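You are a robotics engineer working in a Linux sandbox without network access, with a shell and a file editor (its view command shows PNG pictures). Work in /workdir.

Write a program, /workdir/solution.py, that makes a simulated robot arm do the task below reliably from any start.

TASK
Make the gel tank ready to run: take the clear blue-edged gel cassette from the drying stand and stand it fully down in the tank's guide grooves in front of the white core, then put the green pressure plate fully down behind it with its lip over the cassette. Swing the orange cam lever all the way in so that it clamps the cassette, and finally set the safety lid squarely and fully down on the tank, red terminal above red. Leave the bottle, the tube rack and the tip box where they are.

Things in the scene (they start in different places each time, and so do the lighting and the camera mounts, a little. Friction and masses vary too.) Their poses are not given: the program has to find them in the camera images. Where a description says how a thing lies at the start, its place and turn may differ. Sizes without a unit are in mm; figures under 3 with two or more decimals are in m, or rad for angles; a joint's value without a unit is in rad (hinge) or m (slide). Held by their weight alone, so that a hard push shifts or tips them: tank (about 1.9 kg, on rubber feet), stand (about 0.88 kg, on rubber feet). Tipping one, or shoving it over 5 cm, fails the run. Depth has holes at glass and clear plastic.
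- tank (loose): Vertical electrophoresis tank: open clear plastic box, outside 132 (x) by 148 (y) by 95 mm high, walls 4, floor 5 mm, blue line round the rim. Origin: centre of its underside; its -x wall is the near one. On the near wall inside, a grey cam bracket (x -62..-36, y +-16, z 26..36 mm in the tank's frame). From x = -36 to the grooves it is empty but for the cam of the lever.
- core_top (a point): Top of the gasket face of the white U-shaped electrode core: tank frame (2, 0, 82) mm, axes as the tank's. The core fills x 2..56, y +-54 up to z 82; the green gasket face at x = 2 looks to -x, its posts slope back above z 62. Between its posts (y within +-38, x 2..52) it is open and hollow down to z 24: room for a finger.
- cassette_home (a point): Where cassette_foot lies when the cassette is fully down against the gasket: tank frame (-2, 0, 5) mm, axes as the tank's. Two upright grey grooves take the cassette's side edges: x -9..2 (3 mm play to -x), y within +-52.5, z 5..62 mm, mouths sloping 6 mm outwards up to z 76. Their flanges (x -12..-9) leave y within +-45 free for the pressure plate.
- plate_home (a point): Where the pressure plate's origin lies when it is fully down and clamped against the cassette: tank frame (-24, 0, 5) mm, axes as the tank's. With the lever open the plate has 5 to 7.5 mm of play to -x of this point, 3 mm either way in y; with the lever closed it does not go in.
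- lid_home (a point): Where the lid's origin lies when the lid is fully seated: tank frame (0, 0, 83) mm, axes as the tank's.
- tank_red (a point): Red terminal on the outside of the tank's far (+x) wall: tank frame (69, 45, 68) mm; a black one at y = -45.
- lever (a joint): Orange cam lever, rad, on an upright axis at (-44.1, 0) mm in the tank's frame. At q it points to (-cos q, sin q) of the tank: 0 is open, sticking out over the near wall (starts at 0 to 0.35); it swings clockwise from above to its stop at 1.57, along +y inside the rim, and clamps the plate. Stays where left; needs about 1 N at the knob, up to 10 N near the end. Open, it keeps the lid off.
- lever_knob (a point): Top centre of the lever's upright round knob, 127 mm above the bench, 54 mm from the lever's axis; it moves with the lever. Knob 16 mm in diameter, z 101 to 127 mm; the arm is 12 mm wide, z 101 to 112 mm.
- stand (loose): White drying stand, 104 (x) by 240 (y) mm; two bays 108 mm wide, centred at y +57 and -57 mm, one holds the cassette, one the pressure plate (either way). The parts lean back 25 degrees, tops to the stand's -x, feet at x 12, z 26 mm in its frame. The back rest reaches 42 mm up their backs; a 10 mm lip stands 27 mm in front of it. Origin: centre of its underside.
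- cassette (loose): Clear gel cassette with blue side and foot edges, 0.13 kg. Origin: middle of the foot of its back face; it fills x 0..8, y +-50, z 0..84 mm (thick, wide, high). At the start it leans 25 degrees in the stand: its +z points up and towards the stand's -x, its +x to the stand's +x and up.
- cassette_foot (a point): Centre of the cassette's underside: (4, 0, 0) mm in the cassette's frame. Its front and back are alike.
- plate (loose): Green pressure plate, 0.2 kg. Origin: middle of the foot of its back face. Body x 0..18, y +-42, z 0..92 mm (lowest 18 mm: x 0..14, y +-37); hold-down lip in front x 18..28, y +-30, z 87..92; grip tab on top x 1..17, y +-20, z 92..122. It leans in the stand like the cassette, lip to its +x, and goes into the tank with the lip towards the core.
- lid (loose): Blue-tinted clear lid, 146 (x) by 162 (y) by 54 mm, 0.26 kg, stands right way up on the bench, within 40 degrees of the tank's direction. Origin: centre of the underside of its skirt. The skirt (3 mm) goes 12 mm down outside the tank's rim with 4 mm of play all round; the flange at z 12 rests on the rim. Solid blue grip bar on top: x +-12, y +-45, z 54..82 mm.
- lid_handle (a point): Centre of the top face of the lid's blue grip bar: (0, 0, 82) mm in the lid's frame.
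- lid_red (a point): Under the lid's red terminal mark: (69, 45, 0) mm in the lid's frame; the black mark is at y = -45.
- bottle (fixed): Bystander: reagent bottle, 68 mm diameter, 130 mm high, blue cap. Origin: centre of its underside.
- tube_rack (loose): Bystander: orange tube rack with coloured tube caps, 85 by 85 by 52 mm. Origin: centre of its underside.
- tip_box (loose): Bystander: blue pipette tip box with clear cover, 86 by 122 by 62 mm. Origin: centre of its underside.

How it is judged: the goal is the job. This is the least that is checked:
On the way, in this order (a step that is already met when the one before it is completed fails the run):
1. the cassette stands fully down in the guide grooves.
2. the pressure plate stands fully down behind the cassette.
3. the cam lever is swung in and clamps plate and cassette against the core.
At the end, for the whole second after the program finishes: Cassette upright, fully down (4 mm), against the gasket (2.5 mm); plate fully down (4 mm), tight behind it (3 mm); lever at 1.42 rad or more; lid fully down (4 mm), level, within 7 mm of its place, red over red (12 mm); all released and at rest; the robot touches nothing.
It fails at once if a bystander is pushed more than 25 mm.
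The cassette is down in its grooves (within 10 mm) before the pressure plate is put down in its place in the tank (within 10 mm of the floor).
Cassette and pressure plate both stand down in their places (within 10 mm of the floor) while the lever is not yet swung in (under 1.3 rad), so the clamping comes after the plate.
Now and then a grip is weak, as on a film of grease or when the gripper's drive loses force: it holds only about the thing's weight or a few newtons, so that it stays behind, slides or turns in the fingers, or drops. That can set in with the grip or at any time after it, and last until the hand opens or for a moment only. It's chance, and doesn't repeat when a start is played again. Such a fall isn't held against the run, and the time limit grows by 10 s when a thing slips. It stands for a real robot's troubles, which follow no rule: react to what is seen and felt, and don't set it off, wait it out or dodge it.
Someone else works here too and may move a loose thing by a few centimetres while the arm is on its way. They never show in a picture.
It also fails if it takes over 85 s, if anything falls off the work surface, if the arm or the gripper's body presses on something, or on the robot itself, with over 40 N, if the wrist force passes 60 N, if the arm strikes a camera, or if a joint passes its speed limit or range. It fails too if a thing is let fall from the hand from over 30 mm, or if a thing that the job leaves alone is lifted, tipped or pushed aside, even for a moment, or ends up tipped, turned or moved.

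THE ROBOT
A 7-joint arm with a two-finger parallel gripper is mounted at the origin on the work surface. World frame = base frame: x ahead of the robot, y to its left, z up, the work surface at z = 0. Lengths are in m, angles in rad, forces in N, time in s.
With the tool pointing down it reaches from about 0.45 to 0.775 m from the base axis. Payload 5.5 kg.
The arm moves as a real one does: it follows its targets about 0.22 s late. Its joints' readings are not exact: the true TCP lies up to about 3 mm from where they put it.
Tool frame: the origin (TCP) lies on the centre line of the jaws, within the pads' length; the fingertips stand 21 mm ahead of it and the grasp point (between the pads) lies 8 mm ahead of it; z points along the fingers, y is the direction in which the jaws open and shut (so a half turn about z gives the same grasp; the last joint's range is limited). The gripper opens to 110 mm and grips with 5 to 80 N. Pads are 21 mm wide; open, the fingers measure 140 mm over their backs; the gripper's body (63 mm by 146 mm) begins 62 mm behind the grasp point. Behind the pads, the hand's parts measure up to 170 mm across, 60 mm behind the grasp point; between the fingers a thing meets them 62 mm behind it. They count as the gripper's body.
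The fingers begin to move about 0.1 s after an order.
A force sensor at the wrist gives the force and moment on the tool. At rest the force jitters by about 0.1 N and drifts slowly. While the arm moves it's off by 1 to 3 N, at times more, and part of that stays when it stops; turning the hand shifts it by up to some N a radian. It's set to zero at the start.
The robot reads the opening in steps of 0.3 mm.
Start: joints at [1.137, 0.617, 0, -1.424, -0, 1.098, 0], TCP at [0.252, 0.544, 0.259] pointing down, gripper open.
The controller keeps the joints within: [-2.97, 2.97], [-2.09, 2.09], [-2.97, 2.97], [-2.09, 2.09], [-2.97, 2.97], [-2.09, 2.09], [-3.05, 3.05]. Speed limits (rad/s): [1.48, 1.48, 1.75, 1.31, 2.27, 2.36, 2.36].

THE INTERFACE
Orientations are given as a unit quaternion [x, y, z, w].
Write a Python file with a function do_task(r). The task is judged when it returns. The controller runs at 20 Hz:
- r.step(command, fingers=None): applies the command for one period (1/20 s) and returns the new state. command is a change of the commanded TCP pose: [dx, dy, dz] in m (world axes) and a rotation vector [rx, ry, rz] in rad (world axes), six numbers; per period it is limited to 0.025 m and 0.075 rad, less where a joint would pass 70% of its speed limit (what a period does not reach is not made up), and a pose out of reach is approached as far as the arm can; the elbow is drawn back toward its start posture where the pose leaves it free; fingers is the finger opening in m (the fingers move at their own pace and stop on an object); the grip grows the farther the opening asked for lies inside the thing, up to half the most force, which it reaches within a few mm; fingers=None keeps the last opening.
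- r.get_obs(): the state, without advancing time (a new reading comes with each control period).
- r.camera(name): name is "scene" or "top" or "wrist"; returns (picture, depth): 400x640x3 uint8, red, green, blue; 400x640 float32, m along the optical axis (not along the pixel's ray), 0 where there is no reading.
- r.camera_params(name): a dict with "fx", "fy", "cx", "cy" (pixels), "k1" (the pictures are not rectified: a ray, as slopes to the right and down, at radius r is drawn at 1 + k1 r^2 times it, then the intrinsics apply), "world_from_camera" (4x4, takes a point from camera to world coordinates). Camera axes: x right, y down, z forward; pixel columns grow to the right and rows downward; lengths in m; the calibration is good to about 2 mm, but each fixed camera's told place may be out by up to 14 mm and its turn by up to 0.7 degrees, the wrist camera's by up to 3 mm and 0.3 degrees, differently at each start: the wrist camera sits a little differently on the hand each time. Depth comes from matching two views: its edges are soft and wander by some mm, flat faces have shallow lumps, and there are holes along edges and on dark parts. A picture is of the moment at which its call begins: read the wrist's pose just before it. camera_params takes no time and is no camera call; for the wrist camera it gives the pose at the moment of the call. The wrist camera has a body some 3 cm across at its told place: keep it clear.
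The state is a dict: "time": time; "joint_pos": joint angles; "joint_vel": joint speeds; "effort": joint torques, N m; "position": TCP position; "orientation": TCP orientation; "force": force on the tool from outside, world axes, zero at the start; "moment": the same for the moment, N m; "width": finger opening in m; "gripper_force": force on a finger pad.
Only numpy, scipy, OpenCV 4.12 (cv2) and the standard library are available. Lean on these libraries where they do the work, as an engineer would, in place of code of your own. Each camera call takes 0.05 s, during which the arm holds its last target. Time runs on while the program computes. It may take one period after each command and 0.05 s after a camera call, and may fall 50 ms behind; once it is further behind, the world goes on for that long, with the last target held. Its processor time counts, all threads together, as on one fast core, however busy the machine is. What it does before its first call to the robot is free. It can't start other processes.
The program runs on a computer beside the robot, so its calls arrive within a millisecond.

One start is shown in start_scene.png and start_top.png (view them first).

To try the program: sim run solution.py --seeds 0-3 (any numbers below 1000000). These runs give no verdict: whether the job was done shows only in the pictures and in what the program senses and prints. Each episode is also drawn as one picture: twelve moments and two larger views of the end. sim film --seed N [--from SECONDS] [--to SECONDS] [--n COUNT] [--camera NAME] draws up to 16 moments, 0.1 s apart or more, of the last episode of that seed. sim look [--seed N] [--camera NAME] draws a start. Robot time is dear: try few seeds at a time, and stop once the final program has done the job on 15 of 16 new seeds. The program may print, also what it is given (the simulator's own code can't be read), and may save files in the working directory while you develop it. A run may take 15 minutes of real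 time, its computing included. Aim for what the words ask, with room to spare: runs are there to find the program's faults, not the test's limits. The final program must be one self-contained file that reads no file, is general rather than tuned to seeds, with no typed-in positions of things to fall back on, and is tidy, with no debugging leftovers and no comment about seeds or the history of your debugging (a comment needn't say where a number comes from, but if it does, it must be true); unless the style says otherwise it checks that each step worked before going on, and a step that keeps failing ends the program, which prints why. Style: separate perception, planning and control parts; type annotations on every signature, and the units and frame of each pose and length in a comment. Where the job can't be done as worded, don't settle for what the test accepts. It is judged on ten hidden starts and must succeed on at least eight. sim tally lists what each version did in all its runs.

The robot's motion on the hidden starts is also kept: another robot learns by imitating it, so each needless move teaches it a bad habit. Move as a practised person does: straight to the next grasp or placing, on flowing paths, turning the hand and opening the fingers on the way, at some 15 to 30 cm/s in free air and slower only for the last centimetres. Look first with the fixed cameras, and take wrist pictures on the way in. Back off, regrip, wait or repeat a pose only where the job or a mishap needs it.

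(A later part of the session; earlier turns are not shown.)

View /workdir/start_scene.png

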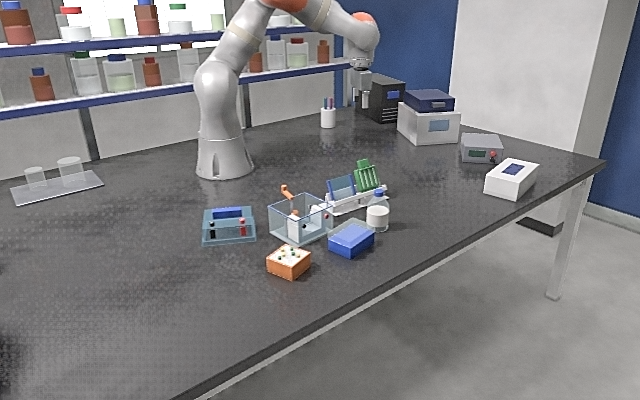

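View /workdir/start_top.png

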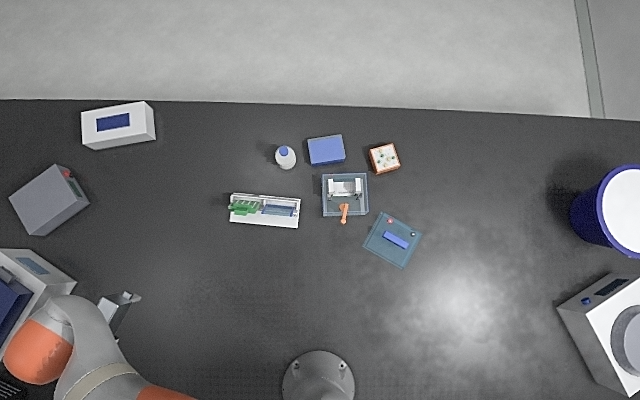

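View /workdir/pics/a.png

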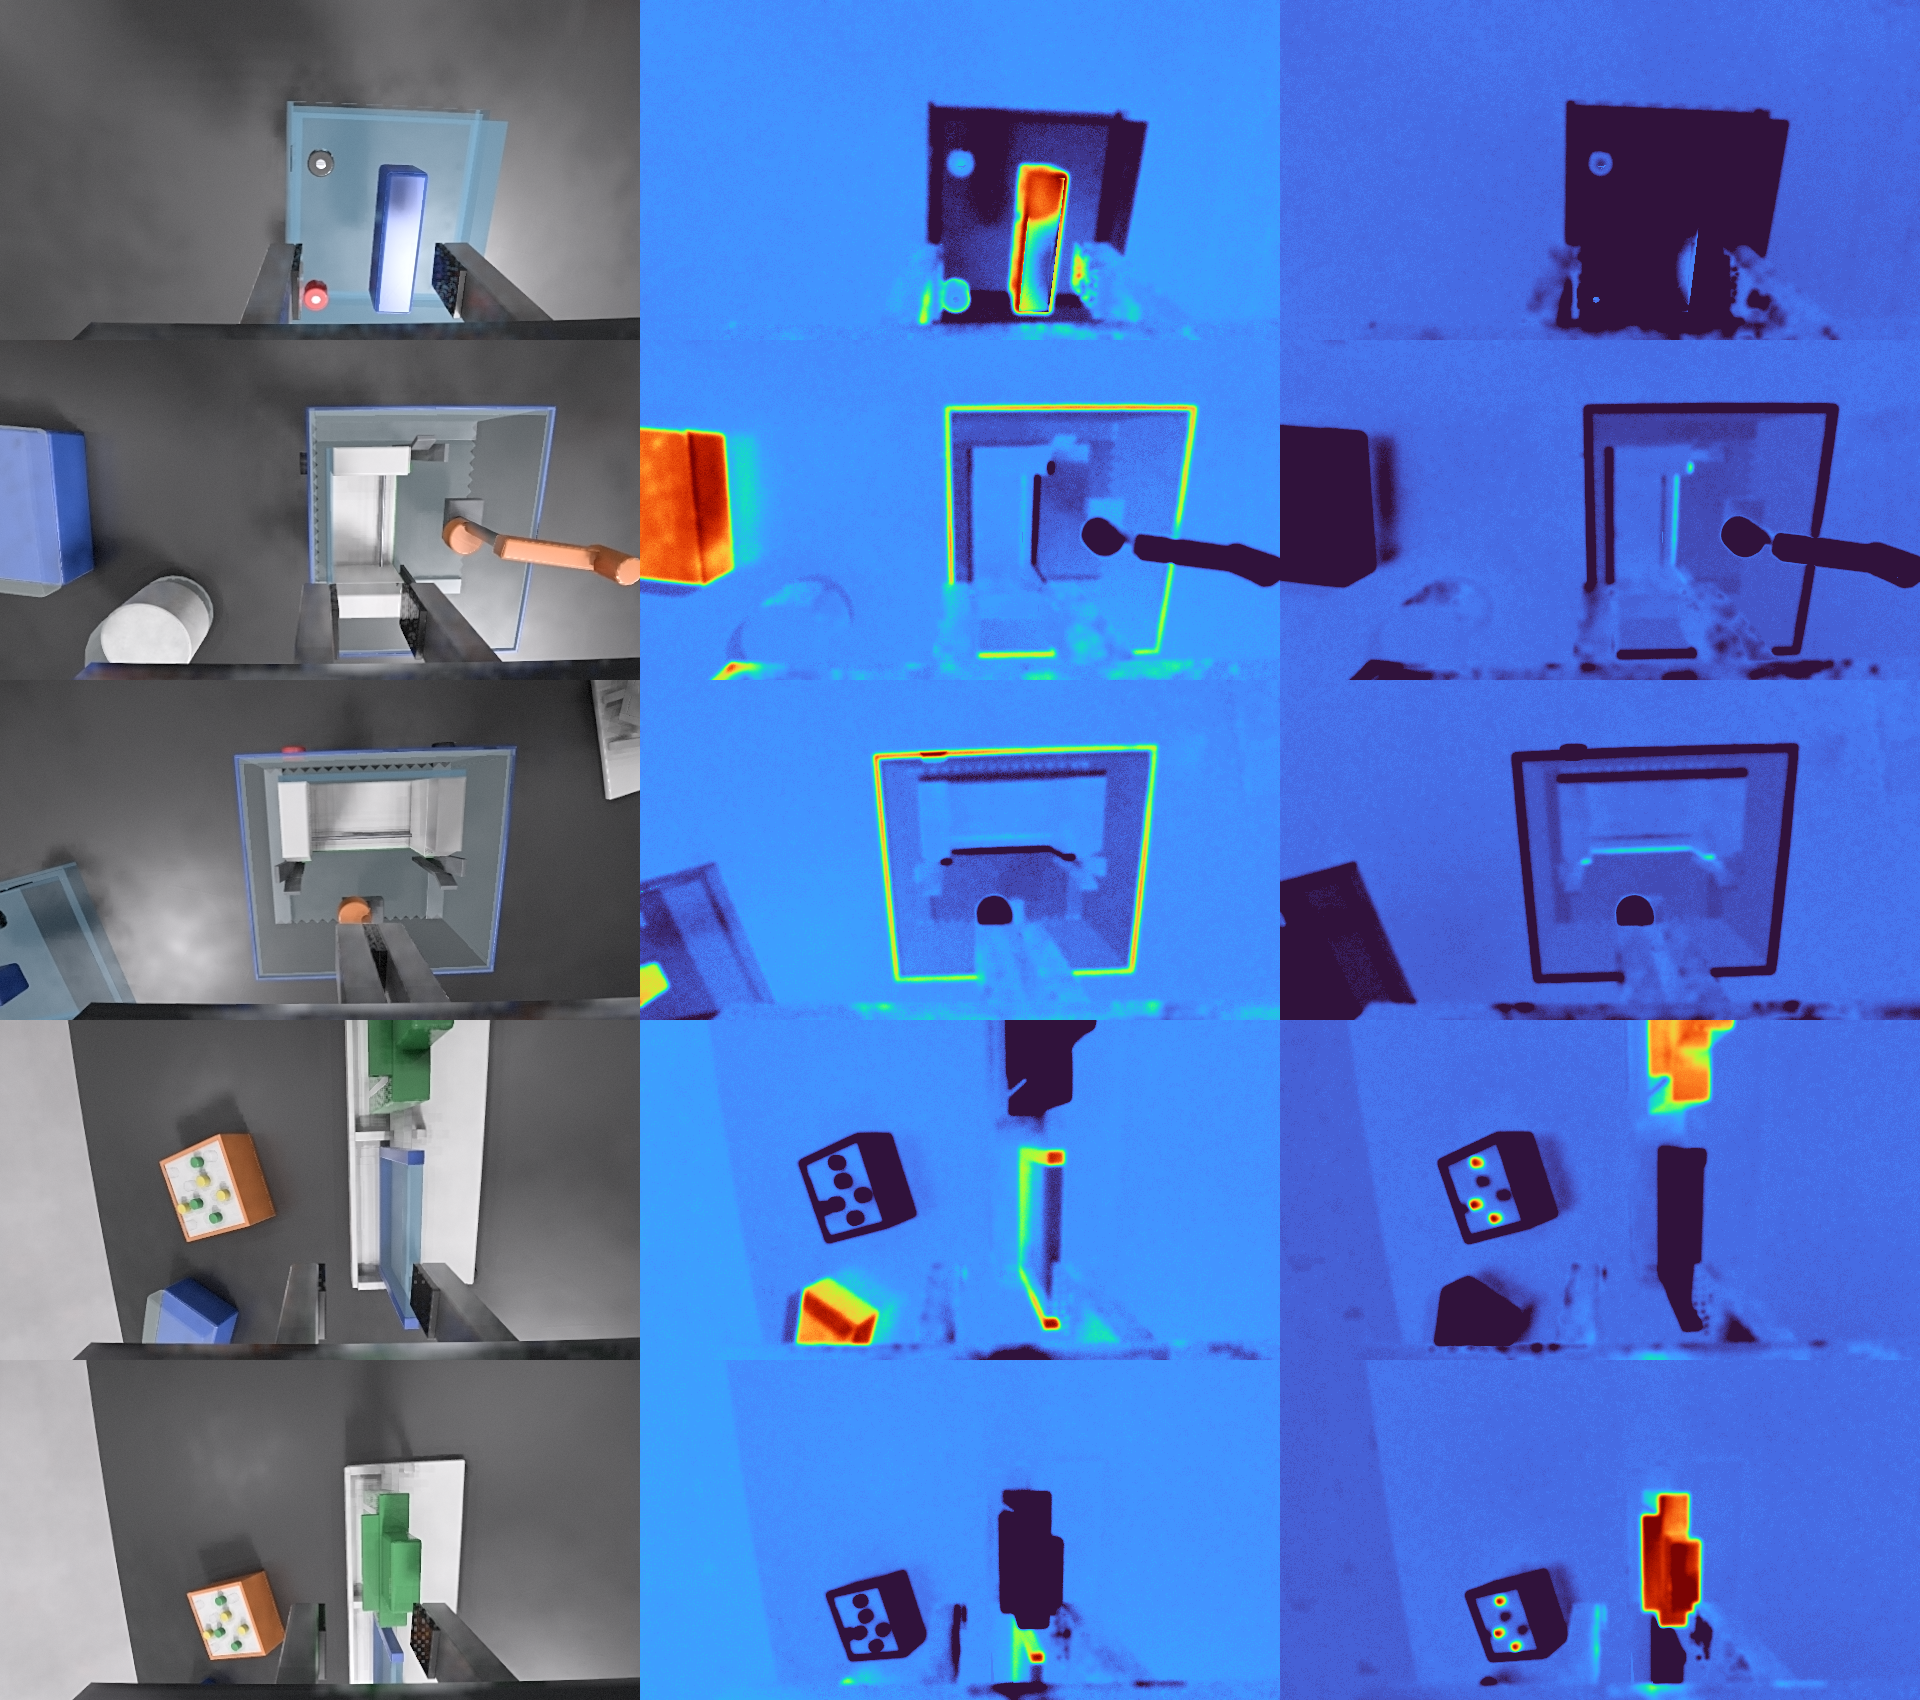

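```bash
cd /workdir; cat > dev/probe2.py <<'E'
import numpy as np, pickle, time
from scipy.spatial.transform import Rotation as R
np.set_printoptions(precision=2,suppress=True,linewidth=160)
def do_task(r):
    o=r.get_obs(); p0=o['position'].copy()
    for i in range(14):
        o=r.step([0.01 if i==0 else 0,0,0,0,0,0],0.0); print(i,(o['position']-p0)*1000,round(o['width'],4))
    for i in range(3):
        r.step([0.01,0,0,0,0,0]); r.camera('wrist'); o=r.get_obs(); print(o['time'],(o['position']-p0)*1000)
    for i in range(23): o=r.step([0.005,-0.005,-0.01,0,0,0])
    for i in range(12): o=r.step([0,0,0,0,0,0])
    print(o['position'],o['width'],o['gripper_force']); z=o['position'][2]; f0=o['force']
    for i in range(60):
        o=r.step([0,0,-0.0005,0,0,0]); z-=0.0005; print(round(z*1000,2),round(o['position'][2]*1000,2),o['force']-f0)
        if o['force'][2]-f0[2]>5: break
    for i in range(8):
        o=r.step([0,0,0,0,0,0]); print(round(z*1000,2),round(o['position'][2]*1000,2),o['force']-f0)
        if o['force'][2]>30: break
    for i in range(4):
        o=r.step([0,0,0.003,0,0,0]); print(o['force']-f0)
E
sim run dev/probe2.py --seeds 0
```

```text
seed 0: ran (5.5 s)
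  peaks (forces smoothed over 0.04 s; joint_speed as a share of its limit): {'wrist_N': 54.35, 'joint_speed': 0.23}
  printed:
    0 [ 0.04 -0.02 -0.  ] 0.1105
    1 [0.73 0.03 0.01] 0.1105
    2 [2.62 0.06 0.02] 0.1013
    3 [4.63 0.04 0.02] 0.0847
    4 [6.24 0.02 0.  ] 0.0649
    5 [ 7.43  0.   -0.  ] 0.0445
    6 [ 8.26 -0.   -0.01] 0.0235
    7 [ 8.84 -0.01 -0.01] 0.0083
    8 [ 9.23 -0.01 -0.01] 0.0029
    9 [ 9.49 -0.01 -0.01] 0.0011
    10 [ 9.66 -0.   -0.  ] 0.0006
    11 [ 9.78 -0.   -0.  ] 0.0006
    12 [ 9.86 -0.   -0.  ] 0.0006
    13 [ 9.91 -0.    0.  ] 0.0006
    0.8 [10.68  0.04  0.01]
    0.9 [15.33  0.09  0.03]
    1.0 [22.77  0.13  0.03]
    [0.41 0.43 0.03] 0.000574 0.0
    28.43 28.78 [ 0.36 -0.08  0.04]
    27.93 28.65 [ 0.01 -0.2   0.13]
    27.43 28.46 [ 0.39 -0.2   0.26]
    26.93 28.18 [0.23 0.02 0.16]
    26.43 27.85 [ 0.19 -0.43  0.16]
    25.93 27.46 [ 0.33 -0.13  0.17]
    25.43 27.03 [0.41 0.25 0.23]
    24.93 26.59 [ 0.38 -0.11 -0.24]
    24.43 26.12 [ 0.09 -0.23  0.17]
    23.93 25.64 [ 0.3  -0.16  0.32]
    23.43 25.16 [ 0.21 -0.07  0.09]
    22.93 24.67 [ 0.13 -0.19  0.46]
    22.43 24.17 [ 0.04 -0.13  0.35]
    21.93 23.68 [ 0.05 -0.03  0.15]
    21.43 23.18 [0.17 0.21 0.16]
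    20.93 22.68 [ 0.19 -0.11  0.16]
    20.43 22.18 [-0.15  0.09 -0.08]
    19.93 21.68 [-0.    0.02  0.08]
    19.43 21.18 [0.06 0.   0.01]
    18.93 20.68 [ 0.19  0.03 -0.11]
    18.43 20.18 [ 0.19 -0.08  0.08]
    17.93 19.68 [ 0.11 -0.07  0.2 ]
    17.43 19.18 [ 0.2  -0.34 -0.06]
    16.93 18.8 [-4.42 -4.64 26.87]
    16.93 18.71 [-8.86 -8.8  42.07]
    [-12.04 -12.64  57.25]
    [-10.24 -10.73  45.54]
    [-2.84 -2.61  7.08]
    [ 0.11 -0.14 -0.57]
seed 0 drawn, picture: /workdir/pics/film_14_0.png
1 run
```

```bash
cd /workdir; cat > dev/p1_head.py <<'E'
"""Make a gel tank ready to run: cassette in, pressure plate in, lever shut, lid on.

Conventions
    Lengths are in m, angles in rad, times in s and forces in N, unless marked mm or px.
    A Pose is a 4x4 matrix that takes points from a thing's own frame to the world frame
    (the robot's base); one named a_from_b takes points from frame b to frame a.

Parts
    Models       box models of the things, from their descriptions
    Perception   pictures -> poses
    Planning     poses -> grasps and routes
    Control      routes -> robot commands, guarded by the force sensor
    Job          the steps in order, each checked and, after a mishap, tried again
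"""
from __future__ import annotations

from collections import deque
from dataclasses import dataclass
from functools import cached_property, lru_cache
from itertools import product
from typing import Any, Callable, Sequence

import cv2
import numpy as np
from scipy.ndimage import map_coordinates
from scipy.optimize import least_squares
from scipy.spatial.transform import Rotation

cv2.setNumThreads(1)

Array = np.ndarray
Pose = np.ndarray
MM = 1e-3


class Mishap(Exception):
    """A step did not go as planned; the message says how."""


def make_pose(position: Sequence[float] = (0, 0, 0), turn: Sequence[float] = (0, 0, 0)) -> Pose:
    """Pose from a position (m) and a rotation vector (rad), both in the parent frame."""
    pose = np.eye(4)
    pose[:3, :3] = cv2.Rodrigues(np.array(turn, float))[0]
    pose[:3, 3] = position
    return pose


def inverse(pose: Pose) -> Pose:
    return np.linalg.inv(pose)


def transform(pose: Pose, points: Array) -> Array:
    """Points (..., 3; m) taken from the pose's own frame to its parent frame."""
    return points @ pose[:3, :3].T + pose[:3, 3]


def shifted(pose: Pose, offset: Sequence[float]) -> Pose:
    """The pose moved by an offset (m) along the parent frame's axes."""
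    return make_pose(offset) @ pose


def at_height(pose: Pose, z: float) -> Pose:
    """The pose moved straight up or down to the height z (m, world)."""
    return shifted(pose, (0, 0, z - pose[2, 3]))


def turn_between(a: Pose, b: Pose) -> Array:
    """Rotation vector (rad, world axes) that turns a into b."""
    return Rotation.from_matrix(b[:3, :3] @ a[:3, :3].T).as_rotvec()


def distance(a: Pose, b: Pose) -> float:
    """Distance (m) between two poses' origins."""
    return float(np.linalg.norm(a[:3, 3] - b[:3, 3]))


# ======================================================================================
# Models
# ======================================================================================

class Shape:
    """A union of boxes, each given as (x0, x1, y0, y1, z0, z1) in mm in the thing's frame."""

    def __init__(self, *boxes: Sequence[float]) -> None:
        limits = np.array(boxes, float).reshape(-1, 3, 2) * MM
        self.centres, self.halves = limits.mean(2), np.ptp(limits, axis=2) / 2  # m
        self.corners = np.array([c + h * s for c, h in zip(self.centres, self.halves)
                                 for s in product((-1, 1), repeat=3)])  # m
        points, outwards = [], []
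        for (centre, half), axis, signs in product(zip(self.centres, self.halves), range(3),
                                                   product((-1.0, 1.0), repeat=2)):
            outward = np.insert(signs, axis, 0)
            count = max(2, round(2 * half[axis] / (4 * MM)))
            for along in (2 * np.arange(count) + 1) / count - 1:
                points.append(centre + half * (outward + along * np.eye(3)[axis]))
                outwards.append(outward)
        self.edge_points, self.edge_outwards = np.array(points), np.array(outwards)  # m; unit

    def cast(self, eye: Array, targets: Array) -> Array:
        """Where rays from eye to targets (m, own frame) first hit: 1 at the target, inf if never."""
        rays = (targets - eye)[:, None] + 1e-12
        middle, half = (self.centres - eye) / rays, np.abs(self.halves / rays)
        enter, leave = (middle - half).max(2), (middle + half).min(2)
        return np.where(enter < leave, enter, np.inf).min(1)

    def outline(self, eye: Array) -> Array:
        """Edge points (m, own frame) on the silhouette as seen from eye (m, own frame)."""
        beside = self.edge_points + 0.3 * MM * self.edge_outwards
        return self.edge_points[np.isinf(self.cast(eye, beside))]

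    def gap(self, points: Array) -> Array:
        """Signed distance (m) of points (m, own frame) from the surface."""
        over = np.abs(points[:, None] - self.centres) - self.halves
        return (np.linalg.norm(np.maximum(over, 0), axis=2) + np.minimum(over.max(2), 0)).min(1)


CASSETTE_EDGES = Shape((0, 8, -50, -43, 0, 84), (0, 8, 43, 50, 0, 84), (0, 8, -43, 43, 0, 7))
CASSETTE_PANE = Shape((0, 8, -43, 43, 7, 84))
PLATE_BODY = Shape((0, 18, -42, 42, 18, 92), (0, 14, -37, 37, 0, 18),
                   (18, 28, -30, 30, 87, 92), (1, 17, -20, 20, 92, 122))
LID_BAR = Shape((-12, 12, -45, 45, 54, 82))
LID_COVER = Shape((-73, 73, -81, 81, 0, 15), (-66, 66, -74, 74, 15, 54))
STAND_BODY = Shape((-52, 52, -120, 120, 0, 7), (5, 38, -116, 116, 7, 38), (-10, 5, -116, 116, 7, 55))
TANK_CORE = Shape((2, 54, -54, -38, 5, 82), (2, 54, 38, 54, 5, 82), (2, 52, -38, 38, 5, 24))
TANK_BOX = Shape((-66, 66, -74, 74, 0, 5), (-66, -62, -74, 74, 0, 95), (62, 66, -74, 74, 0, 95),
                 (-66, 66, -74, -70, 0, 95), (-66, 66, 70, 74, 0, 95))
# Points along the middle of the blue line round the rim (m, tank frame).
RIM_LINE = MM * np.array([(x, y, 94.0) for x in (-65.5, 65.5) for y in np.linspace(-69, 69, 30)]
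                         + [(x, y, 94.0) for y in (-73.5, 73.5) for x in np.linspace(-61, 61, 27)])

LEAN = np.radians(25)  # of the parts in the stand
BAY_Y = 57 * MM  # of a bay's middle, either side, stand frame
LEVER_AXIS = np.array([-44.1, 0, 0]) * MM  # tank frame
LEVER_LENGTH = 54 * MM  # from the axis to the knob
LEVER_STOP = 1.57
LEVER_CLAMPED = 1.48  # least angle that is taken for swung in
KNOB_DIAMETER = 16 * MM
FINGERTIP = 21 * MM  # along z, tool frame


def stand_from_bay(side: float) -> Pose:
    """Pose of a part leaning in the stand's +y (side 1) or -y (side -1) bay."""
    return make_pose((12 * MM, side * BAY_Y, 26 * MM), (0, -LEAN, 0))


E
cat > dev/p2_perc.py <<'E'
# ======================================================================================
# Perception
# ======================================================================================

HEIGHT_PX, WIDTH_PX = 400, 640
WORK_ZONE = np.array([[0.3, -0.58, -0.04], [0.92, 0.58, 0.17]])  # box round the job (m, world)
# Expected error of a guess, as (x, y, z in m; turns about x, y, z in rad); 0 holds it fixed.
LOOSE_ON_BENCH = np.array([0.01, 0.01, 0, 0, 0, 0.05])  # world axes
LOOSE_UPRIGHT = np.array([0.01, 0.01, 0.005, 0, 0, 0.05])  # world axes
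LOOSE_IN_HAND = np.array([0.005, 0.001, 0.005, 0.004, 0.05, 0.004])  # tool axes
LOOSE_ANYHOW = np.array([0.005, 0.005, 0.005, 0.03, 0.03, 0.03])  # any axes


@lru_cache
def pixel_rays(fx: float, fy: float, cx: float, cy: float, k1: float) -> Array:
    """Each pixel's ray in the camera frame, scaled to a depth of 1."""
    drawn = np.dstack(np.meshgrid((np.arange(WIDTH_PX) - cx) / fx, (np.arange(HEIGHT_PX) - cy) / fy))
    drawn = drawn.astype(np.float32)
    radii = np.linspace(0, 1.6, 200)
    drawn_radius = np.hypot(drawn[..., 0], drawn[..., 1])
    scale = np.interp(drawn_radius, radii * (1 + k1 * radii ** 2), 1 / (1 + k1 * radii ** 2))
    return np.dstack([drawn * scale[..., None], np.ones_like(scale)]).astype(np.float32)


def kernel(width: int, height: int | None = None) -> Array:
    return np.ones((height or width, width), np.uint8)


class View:
    """One colour and depth picture, with the poses (world) of camera and tool at its moment."""

    def __init__(self, rgb: Array, depth: Array, params: dict[str, Any], camera: Pose, tool: Pose) -> None:
        self.rgb, self.depth, self.camera, self.tool = rgb, depth, camera, tool
        self.lens = tuple(float(params[key]) for key in ("fx", "fy", "cx", "cy", "k1"))
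        self.from_world = inverse(camera)
        self.valid = depth > 0

    def points_in(self, frame: Pose) -> Array:
        """Each pixel's point (m) in the given frame; meaningless where there is no depth."""
        return cv2.transform(pixel_rays(*self.lens) * self.depth[..., None], (inverse(frame) @ self.camera)[:3])

    @cached_property
    def points(self) -> Array:
        """Each pixel's point (m, world)."""
        return self.points_in(np.eye(4))

    @cached_property
    def bench(self) -> Array:
        """The bench as this picture has it: (a, b, c) of z = a x + b y + c (m, world)."""
        points = self.points[::8, ::8][self.valid[::8, ::8]].astype(float)
        points = points[np.all((points > WORK_ZONE[0] - [0.2, 0.2, 0]) & (points < WORK_ZONE[1]), axis=1)]
        points = points[points[:, 2] < 0.03]
        if len(points) < 100:
            return np.zeros(3)
        rows = np.c_[points[:, :2], np.ones(len(points))]
        plane = np.array([0, 0, np.median(points[:, 2])])
        for _ in range(3):
            error = np.abs(rows @ plane - points[:, 2])
            near = error <= 3 * np.median(error)
            plane = np.linalg.lstsq(rows[near], points[near, 2], rcond=None)[0]
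        return plane

    def on_bench(self, pose: Pose) -> Pose:
        """The pose (world) with its origin put on the bench."""
        return at_height(pose, self.bench @ (pose[0, 3], pose[1, 3], 1))

    @cached_property
    def heights(self) -> Array:
        """Each pixel's height above the bench (m), NaN where there is no depth."""
        a, b, c = self.bench
        return np.where(self.valid, cv2.transform(self.points, np.array([[-a, -b, 1, -c]])), np.nan)

    @cached_property
    def channels(self) -> Sequence[Array]:
        return cv2.split(self.rgb.astype(np.float32))

    @cached_property
    def blue(self) -> Array:
        """Strength of the solid blue; the greener tint of clear plastic comes out negative."""
        r, g, b = self.channels
        return np.minimum(b - g, b + r - 2 * g)

    @cached_property
    def green(self) -> Array:
        r, g, b = self.channels
        return g - np.maximum(r, b)

    @cached_property
    def orange(self) -> Array:
        r, g, b = self.channels
        return np.minimum(r - g, 2 * (g - b))

    @cached_property
    def nearest(self) -> Array:
        """The least depth (m) around each pixel."""
        return cv2.erode(np.where(self.valid, self.depth, np.float32(9)), kernel(7))

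    def pixels(self, x: Array, y: Array, z: Array) -> tuple[Array, Array]:
        """Column and row (px) of points (m, camera frame)."""
        fx, fy, cx, cy, k1 = self.lens
        z = np.maximum(z, 0.01)
        x, y = x / z, y / z
        scale = 1 + k1 * np.minimum(x * x + y * y, 2)
        return fx * x * scale + cx, fy * y * scale + cy

    def index(self, x: Array, y: Array, z: Array) -> tuple[Array, Array]:
        """Flat pixel index of points (m, camera frame), and whether they are in the picture."""
        u, v = self.pixels(x, y, z)
        inside = (u > 2) & (u < WIDTH_PX - 3) & (v > 2) & (v < HEIGHT_PX - 3)
        return np.where(inside, (v + 0.5).astype(np.int32) * WIDTH_PX + (u + 0.5).astype(np.int32), 0), inside


def calibrate_mount(view: View) -> Array:
    """Correction (m, tool frame) to the wrist camera's told place, from the wide-open fingers."""
    x, y, z = (view.points_in(view.tool)[view.valid & (view.depth < 0.2)] / MM).T  # mm, tool frame
    side_x, pad_end_z = -10.5, -5.0  # the fingers' side faces and the pads' rear ends
    error_x = np.median(x[(np.abs(np.abs(y) - 63) < 4) & (np.abs(z) < 14)]) - side_x
    inner = np.abs(x - error_x) < 6
    faces = [np.median(y[inner & (np.abs(z - 8) < 7) & (np.abs(y - side * 55) < 7)]) for side in (-1, 1)]
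    error_y, half_opening = np.mean(faces), np.ptp(faces) / 2
    ledge = inner & (np.abs(np.abs(y - error_y) - half_opening - 1.6) < 0.7) & (np.abs(z - pad_end_z) < 7)
    error = np.array([error_x, error_y, np.median(z[ledge]) - pad_end_z])
    return -np.clip(np.nan_to_num(error), -5, 5) * MM


def steps(span: float, step: float) -> Array:
    """Values from -span to span, a step apart."""
    return np.arange(-round(span / step), round(span / step) + 1) * step


def search(view: View, points: Array, cost: Callable[[Array, Array, Array], Array],
           pivot: Array, shifts: Array, turns: Array) -> tuple[Pose, float]:
    """The best motion along the bench (world) for points (m, world), and its mean cost.

    Tries each turn (rad) about the pivot (m, world) with each shift (m) in x and y. cost takes
    the moved points' pixel index, whether they are in the picture, and their depth (m).
    """
    offsets = np.array([(x, y, 0) for x in shifts for y in shifts])
    spins = [make_pose(pivot, (0, 0, turn)) @ make_pose(-pivot) for turn in turns]
    spun = np.array([transform(view.from_world @ spin, points) for spin in spins], np.float32)
    slid = (offsets @ view.from_world[:3, :3].T).astype(np.float32)
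    x, y, z = (spun[:, None, :, axis] + slid[None, :, None, axis] for axis in range(3))
    costs = cost(*view.index(x, y, z), z).mean(2)
    spin, offset = np.unravel_index(np.argmin(costs + 0.5 * np.linalg.norm(offsets, axis=1)), costs.shape)
    return shifted(spins[spin], offsets[offset]), float(costs[spin, offset])


def thinned(points: Array, most: int) -> Array:
    return points[np.linspace(0, len(points) - 1, min(most, len(points))).astype(int)]


# ---- Rough poses from the top camera: the depth picture, with its holes at clear plastic ----

Piece = tuple[Shape, Pose, bool]  # shape, its pose in the thing's frame, whether it is clear


def match_depth(view: View, pieces: Sequence[Piece], guess: Pose, pivot: Array, turn: float) -> tuple[Pose, float]:
    """Pose (world) within 2.5 cm and a turn (rad) about the pivot (m, world) of the guess that
    best explains the depth picture, and its mismatch from 0 to 1."""
    corners = np.vstack([transform(pose, shape.corners) for shape, pose, _ in pieces])
    low, high = corners.min(0) - 0.02, corners.max(0) + 0.02
    grid = np.array([(x, y, 0) for x in np.arange(low[0], high[0], 0.011) for y in np.arange(low[1], high[1], 0.011)])
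    is_clear = np.array([False] + [clear for _, _, clear in pieces])
    depth, mismatch = view.depth.ravel(), 1.0
    for shifts, turns in ((steps(0.024, 0.008), steps(turn, 0.1)), (steps(0.006, 0.002), steps(0.08, 0.02))):
        eye, targets = view.camera[:3, 3], transform(view.on_bench(guess), grid)
        frames = [inverse(view.on_bench(guess) @ pose) for _, pose, _ in pieces]
        hits = np.array([np.ones(len(grid))] + [shape.cast(transform(frame, eye), transform(frame, targets))
                                                for (shape, _, _), frame in zip(pieces, frames)])
        clear = is_clear[hits.argmin(0)]

        def cost(index: Array, inside: Array, z: Array) -> Array:
            seen = depth[index]
            return np.where(clear, seen > 0, np.minimum(np.abs(seen - z) / 0.03, 1))

        motion, mismatch = search(view, eye + hits.min(0)[:, None] * (targets - eye), cost, pivot, shifts, turns)
        guess, pivot = motion @ guess, transform(motion, pivot)
    return view.on_bench(guess), mismatch


def blob_centres(view: View, mask: Array, least: int) -> list[Array]:
    """Centres (m, world) of the mask's blobs of at least so many px in the work zone, largest first."""
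    zone = cv2.inRange(view.points, tuple(WORK_ZONE[0]), tuple(WORK_ZONE[1])) > 0
    count, labels, stats, _ = cv2.connectedComponentsWithStats((mask & zone & view.valid).astype(np.uint8))
    order = sorted(range(1, count), key=lambda label: -stats[label, cv2.CC_STAT_AREA])
    return [view.points[labels == label].mean(0, dtype=float) for label in order
            if stats[label, cv2.CC_STAT_AREA] >= least]


def best_match(name: str, matches: Sequence[tuple[Pose, float]]) -> Pose:
    pose, mismatch = min(matches, key=lambda match: match[1], default=(np.eye(4), 1.0))
    if mismatch > 0.4:
        raise Mishap(f"the top camera does not show the {name}")
    return pose


def survey_tank(view: View) -> Pose:
    """Rough pose (world) of the empty tank, sought beside its orange lever."""
    pieces = [(TANK_CORE, np.eye(4), False), (TANK_BOX, np.eye(4), True)]
    lever_middle = LEVER_AXIS + LEVER_LENGTH * np.array([-0.6, 0.1, 0])  # m, tank frame
    return best_match("tank", [match_depth(view, pieces, make_pose(lever - lever_middle), lever, 1.0)
                               for lever in blob_centres(view, (view.orange > 20) & (view.heights > 0.08), 15)[:2]])


def survey_stand(view: View) -> tuple[Pose, Pose]:
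    """Rough poses (world) of cassette and plate, from the stand sought under the green plate."""
    matches, plates = [], blob_centres(view, (view.green > 12) & (view.heights > 0.075), 40)
    for plate, side in product(plates[:1], (1, -1)):
        pieces = [(STAND_BODY, np.eye(4), False), (PLATE_BODY, stand_from_bay(side), False),
                  (CASSETTE_PANE, stand_from_bay(-side), True)]
        plate_top = transform(stand_from_bay(side), np.array([12, 0, 98]) * MM)  # m, stand frame
        stand, mismatch = match_depth(view, pieces, make_pose(plate - plate_top), plate, 1.0)
        matches.append((np.array([stand @ stand_from_bay(-side), stand @ stand_from_bay(side)]), mismatch))
    cassette, plate = best_match("stand with cassette and plate", matches)
    return cassette, plate


def survey_lid(view: View, tank: Pose) -> Pose:
    """Rough pose (world) of the lid, sought under things as high as its bar amid clear plastic."""
    pieces = [(LID_BAR, np.eye(4), False), (LID_COVER, np.eye(4), True)]
    amid_holes = cv2.blur((~view.valid).astype(np.float32), (25, 25)) > 0.45
    bars = blob_centres(view, amid_holes & (np.abs(view.heights - 0.08) < 0.018), 80)
    return best_match("lid", [match_depth(view, pieces, shifted(tank, bar - tank[:3, 3]), bar, 0.9)
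                              for bar in bars[:3] if np.linalg.norm((bar - tank[:3, 3])[:2]) > 0.1])


# ---- Exact poses from the wrist camera: the model's outline laid on the picture's ----

@dataclass
class Evidence:
    """What a picture shows of one thing."""
    distances: Array  # per pixel, to the thing's outline (px; signed, or not)
    front: Array  # per pixel, depth (m) of anything else that may hide the thing
    outline: Callable[[Array], Array]  # eye -> the model's outline (m, thing's frame)
    shape: Shape | None = None
    surface: Array | None = None  # points on the shape (m, world)


def distance_to(mask: Array) -> Array:
    return cv2.distanceTransform((~mask).astype(np.uint8), cv2.DIST_L2, 5)


def colour_mask(strength: Array) -> Array:
    """Pixels of a colour; the edge is put where it has faded to half."""
    return (strength > 12) & (strength > 0.5 * cv2.dilate(strength, kernel(5)))


def solid_evidence(view: View, shape: Shape, mask: Array) -> Evidence:
    inner = cv2.erode((mask & view.valid).astype(np.uint8), kernel(5)) > 0
    others = view.valid & (cv2.dilate(mask.astype(np.uint8), kernel(7)) == 0)
    front = cv2.erode(np.where(others, view.depth, np.float32(9)), kernel(13))
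    distances = np.where(mask, 0.5 - distance_to(~mask), distance_to(mask) - 0.5)
    return Evidence(distances, front, shape.outline, shape, view.points[inner].astype(float))


def see_cassette(view: View, guess: Pose) -> Evidence:
    return solid_evidence(view, CASSETTE_EDGES, colour_mask(view.blue))


def see_plate(view: View, guess: Pose) -> Evidence:
    return solid_evidence(view, PLATE_BODY, colour_mask(view.green))


def see_lid(view: View, guess: Pose) -> Evidence:
    """The bar by its depth amid the holes of the clear cover, since glare can hide its colour."""
    level = np.abs(view.points_in(guess)[..., 2] - 68 * MM) < 22 * MM
    in_tool = view.points_in(view.tool)
    fingers = (in_tool[..., 2] < FINGERTIP + 3 * MM) & (view.blue < 12)
    mask = cv2.morphologyEx((view.valid & level & ~fingers).astype(np.uint8), cv2.MORPH_CLOSE, kernel(3))
    return solid_evidence(view, LID_BAR, mask > 0)


def see_tank(view: View, guess: Pose) -> Evidence:
    """The crest of the thin blue line round the rim."""
    blue = cv2.GaussianBlur(view.blue, (0, 0), 1.0)
    crest = np.zeros(blue.shape, bool)
    for width, height in ((17, 1), (1, 17)):
        ridge = cv2.morphologyEx(blue, cv2.MORPH_TOPHAT, kernel(width, height))
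        crest |= (ridge > 9) & (blue >= cv2.dilate(blue, kernel(min(width, 7), min(height, 7))))
    return Evidence(distance_to(crest), view.nearest, lambda eye: RIM_LINE)


def slide_to_outline(view: View, evidence: Evidence, guess: Pose) -> Pose:
    """The guess (world) moved along the bench, by up to 6 cm, to where its outline fits best."""
    outline = thinned(evidence.outline(transform(inverse(guess), view.camera[:3, 3])), 60)
    distances, front = np.abs(evidence.distances).ravel(), evidence.front.ravel()

    def cost(index: Array, inside: Array, z: Array) -> Array:
        miss = np.minimum(distances[index] * z / (view.lens[0] * 6 * MM), 1)
        return np.where(inside & (front[index] > z - 0.01), miss, 0.55)

    for shifts, turns in ((steps(0.06, 0.005), steps(0.21, 0.07)), (steps(0.004, 0.002), steps(0.05, 0.025))):
        points = transform(guess, outline)
        guess = search(view, points, cost, points.mean(0), shifts, turns)[0] @ guess
    return guess


def fit(view: View, evidence: Evidence, guess: Pose, axes: Pose, looseness: Array) -> Pose | None:
    """The pose (world) near the guess that fits the evidence, or None if none does.

    looseness is the guess's expected error in the frame `axes` (world).
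    """
    outline = evidence.outline(transform(inverse(guess), view.camera[:3, 3]))
    x, y, z = transform(view.from_world @ guess, outline).T
    index, inside = view.index(x, y, z)
    shown = inside & (evidence.front.ravel()[index] > z - 0.008)
    if shown.sum() < max(12, 0.35 * len(outline)):
        return None
    outline = thinned(outline[shown], 120)
    surface = np.zeros((0, 3))
    if evidence.shape is not None:
        surface = thinned(evidence.surface, 1500)
        surface = thinned(surface[evidence.shape.gap(transform(inverse(guess), surface)) < 0.008], 120)
    free, in_axes = looseness > 0, inverse(axes) @ guess

    def pose_at(scaled: Array) -> Pose:
        change = np.zeros(6)
        change[free] = scaled * looseness[free]
        return axes @ make_pose(change[:3], change[3:]) @ in_axes

    def outline_misses(pose: Pose) -> Array:
        """Distance (px) of each outline point from the outline in the picture."""
        u, v = view.pixels(*transform(view.from_world @ pose, outline).T)
        return map_coordinates(evidence.distances, [v, u], order=1, mode="nearest", output=float)

    def robust(errors: Array, weight: float) -> Array:
        return np.sign(errors) * np.sqrt(weight * np.log1p(errors ** 2))

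    def residuals(scaled: Array) -> Array:
        pose = pose_at(scaled)
        gaps = evidence.shape.gap(transform(inverse(pose), surface)) if len(surface) else np.zeros(0)
        return np.r_[robust(outline_misses(pose) / 1.5, 1.0), robust(gaps / MM, 0.5), scaled]

    solved = least_squares(residuals, np.zeros(free.sum()), method="lm", ftol=1e-3, xtol=1e-3, x_scale=1.0)
    pose = pose_at(solved.x)
    agreement = np.mean(np.abs(outline_misses(pose)) < 2.5)
    DEBUG.append((view, pose, outline, agreement, shown.mean()))
    return pose if agreement > 0.55 else None

DEBUG = []

def locate(view: View, evidence: Evidence, guess: Pose, looseness: Array) -> Pose | None:
    """Pose (world) of a thing that may have been moved some cm from the guess (world)."""
    guess = slide_to_outline(view, evidence, guess)
    return fit(view, evidence, guess, make_pose(guess[:3, 3]), looseness)


def lever_angle(view: View, tank: Pose) -> float | None:
    """The lever's angle (rad) from the orange points above the rim of the tank (world)."""
    points = transform(inverse(tank), view.points[view.valid & (view.orange > 20)]) - LEVER_AXIS
    radius = np.hypot(points[:, 0], points[:, 1])
    points = points[(points[:, 2] > 0.108) & (points[:, 2] < 0.132) & (radius > 0.02) & (radius < 0.066)]
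    if len(points) < 40:
        return None
    return float(np.median(np.arctan2(points[:, 1], -points[:, 0])))


E
cat dev/p1_head.py dev/p2_perc.py > dev/perc.py
cat > dev/t1.py <<'E'
import pickle,glob,time
from perc import *
import perc
np.set_printoptions(precision=3,suppress=True,linewidth=160)
def tool(o): 
    T=np.eye(4); T[:3,:3]=Rotation.from_quat(o['orientation']).as_matrix(); T[:3,3]=o['position']; return T
def desc(p): return np.r_[p[:3,3]*1000,np.degrees(np.arctan2(-p[0,1],p[1,1]))].round(1)
def draw(im,v,pose,pts,c,s=1):
    u,w=v.pixels(*transform(v.from_world@pose,pts).T)
    for a,b in zip(u,w): cv2.circle(im,(int(round((a+.5)*s-.5)),int(round((b+.5)*s-.5))),1 if s>1 else 0,c,-1)
if __name__=='__main__':
  bm=perc.best_match
  def bm2(n,m): print('   ',n,[round(x[1],2) for x in m],end=''); return bm(n,m)
  perc.best_match=bm2
  T=[]
  for i,f in enumerate(sorted(glob.glob('data/start_*'))):
    d=pickle.load(open(f,'rb')); p,im,dep=d['top']; t0=time.process_time()
    v=View(im,dep,p,p['world_from_camera'],tool(d['obs']))
    tank=survey_tank(v); c,pl=survey_stand(v); lid=survey_lid(v,tank); t1=time.process_time()
    p,im2,dep=d['wrist']; m=calibrate_mount(View(im2,dep,p,p['world_from_camera'],tool(d['obs'])))
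    print('\n',i,desc(tank),desc(c),desc(pl),desc(lid),round(t1-t0,3),(m*1000).round(1))
    im=cv2.resize(im,None,fx=2,fy=2); draw(im,v,tank,RIM_LINE[::3],(255,0,0),2); draw(im,v,c,CASSETTE_EDGES.corners,(255,0,0),2); draw(im,v,pl,PLATE_BODY.corners,(255,0,255),2); draw(im,v,lid,LID_COVER.corners,(255,255,0),2)
    T.append(im[280:600,340:980])
  cv2.imwrite('pics/a.png',np.vstack([np.hstack(T[i:i+3]) for i in range(0,12,3)])[...,::-1])
E
python3 dev/t1.py
```

View /workdir/pics/a.png

```text
    tank [0.17]    stand with cassette and plate [0.35, 0.15]    lid [0.1]
 0 [527.8  76.5   3.1 -14.9] [ 576.  -198.4   28.4    2.3] [ 580.6 -312.3   28.4    2.3] [518.5 404.7   3.8  -0. ] 1.155 [-0.4 -0.7 -0.3]
    tank [0.2]    stand with cassette and plate [0.18, 0.38]    lid [0.08]
 1 [528.7 -63.9  11.3   2.3] [ 623.8 -351.2   38.8   -8. ] [ 639.7 -238.3   38.8   -8. ] [469.9 373.    8.2  26.4] 0.118 [ 1.4 -1.5  0.3]
    tank [0.16]    stand with cassette and plate [0.34, 0.17]    lid [0.09]
 2 [597.1  52.6 -14.7 -12.6] [ 544.6 -187.9   11.2   -2.3] [ 540.  -301.9   11.2   -2.3] [517.1 285.  -14.   -3.4] 0.104 [ 2.3 -1.7 -2.2]
    tank [0.16]    stand with cassette and plate [0.36, 0.18]    lid [0.09]
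 3 [564.4  84.4   5.9 -12.6] [ 590.  -138.7   31.2   -1.1] [ 587.7 -252.7   31.2   -1.1] [508.  302.3   6.2 -13.8] 0.105 [-1.4 -1.1 -1.6]
    tank [0.18]    stand with cassette and plate [0.17, 0.32]    lid [0.08]
 4 [560.6 147.9  -5.1  13.8] [ 537.7 -431.8   15.6   -6.9] [ 551.3 -318.6   15.6   -6.9] [504.4 392.7  -2.5  -3.4] 0.102 [-0.8 -3.5 -0.8]
    tank [0.15]    stand with cassette and plate [0.35, 0.18]    lid [0.09]
 5 [580.6 -77.3   8.4  -2.3] [623.  285.   31.9  -5.7] [611.6 171.6  31.9  -5.7] [ 527.8 -370.5   10.8   -1.1] 0.13 [ 1.  -0.5  0.9]
    tank [0.15]    stand with cassette and plate [0.35, 0.14]    lid [0.09]
 6 [583.2 111.1   6.8  -8. ] [ 528.9 -299.8   32.6    5.7] [ 540.3 -413.2   32.6    5.7] [511.2 354.7   6.  -10.3] 0.116 [ 1.2 -2.5  0.3]
    tank [0.19]    stand with cassette and plate [0.17, 0.35]    lid [0.07]
 7 [527.9 -17.   -9.6  -9.2] [623.2 219.2  16.5  -6.9] [636.9 332.4  16.5  -6.9] [ 564.6 -271.1   -9.8  -21.8] 0.095 [ 3.3 -0.7 -1.9]
    tank [0.22]    stand with cassette and plate [0.35, 0.15]    lid [0.08]
 8 [537.3  -8.4   5.7   4.6] [600.7 351.4  31.5   1.1] [603.  237.5  31.5   1.1] [ 531.  -229.4    5.8   -5.7] 0.112 [ 0.2 -2.7  0. ]
    tank [0.19]    stand with cassette and plate [0.37, 0.17]    lid [0.1]
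 9 [614.7 -50.4  -3.6  -8. ] [ 507.4 -221.6   20.8    1.1] [ 509.7 -335.6   20.8    1.1] [500.6 214.9  -0.9  -1.1] 0.118 [-0.7 -3.6 -1.8]
    tank [0.16]    stand with cassette and plate [0.33, 0.18]    lid [0.08]
 10 [563.2 -87.1  -5.3   9.2] [582.9 420.5  20.4  17.2] [616.6 311.5  20.4  17.2] [ 459.7 -372.6   -5.2  -24.1] 0.131 [ 1.5 -0.6  0. ]
    tank [0.2]    stand with cassette and plate [0.34, 0.2]    lid [0.08]
 11 [ 507.7 -117.     2.8  -13.8] [473.3 297.6  28.7 -13.8] [446.2 186.8  28.7 -13.8] [ 557.5 -350.6    2.8   11.5] 0.109 [-1.3 -0.8 -1.9]
```

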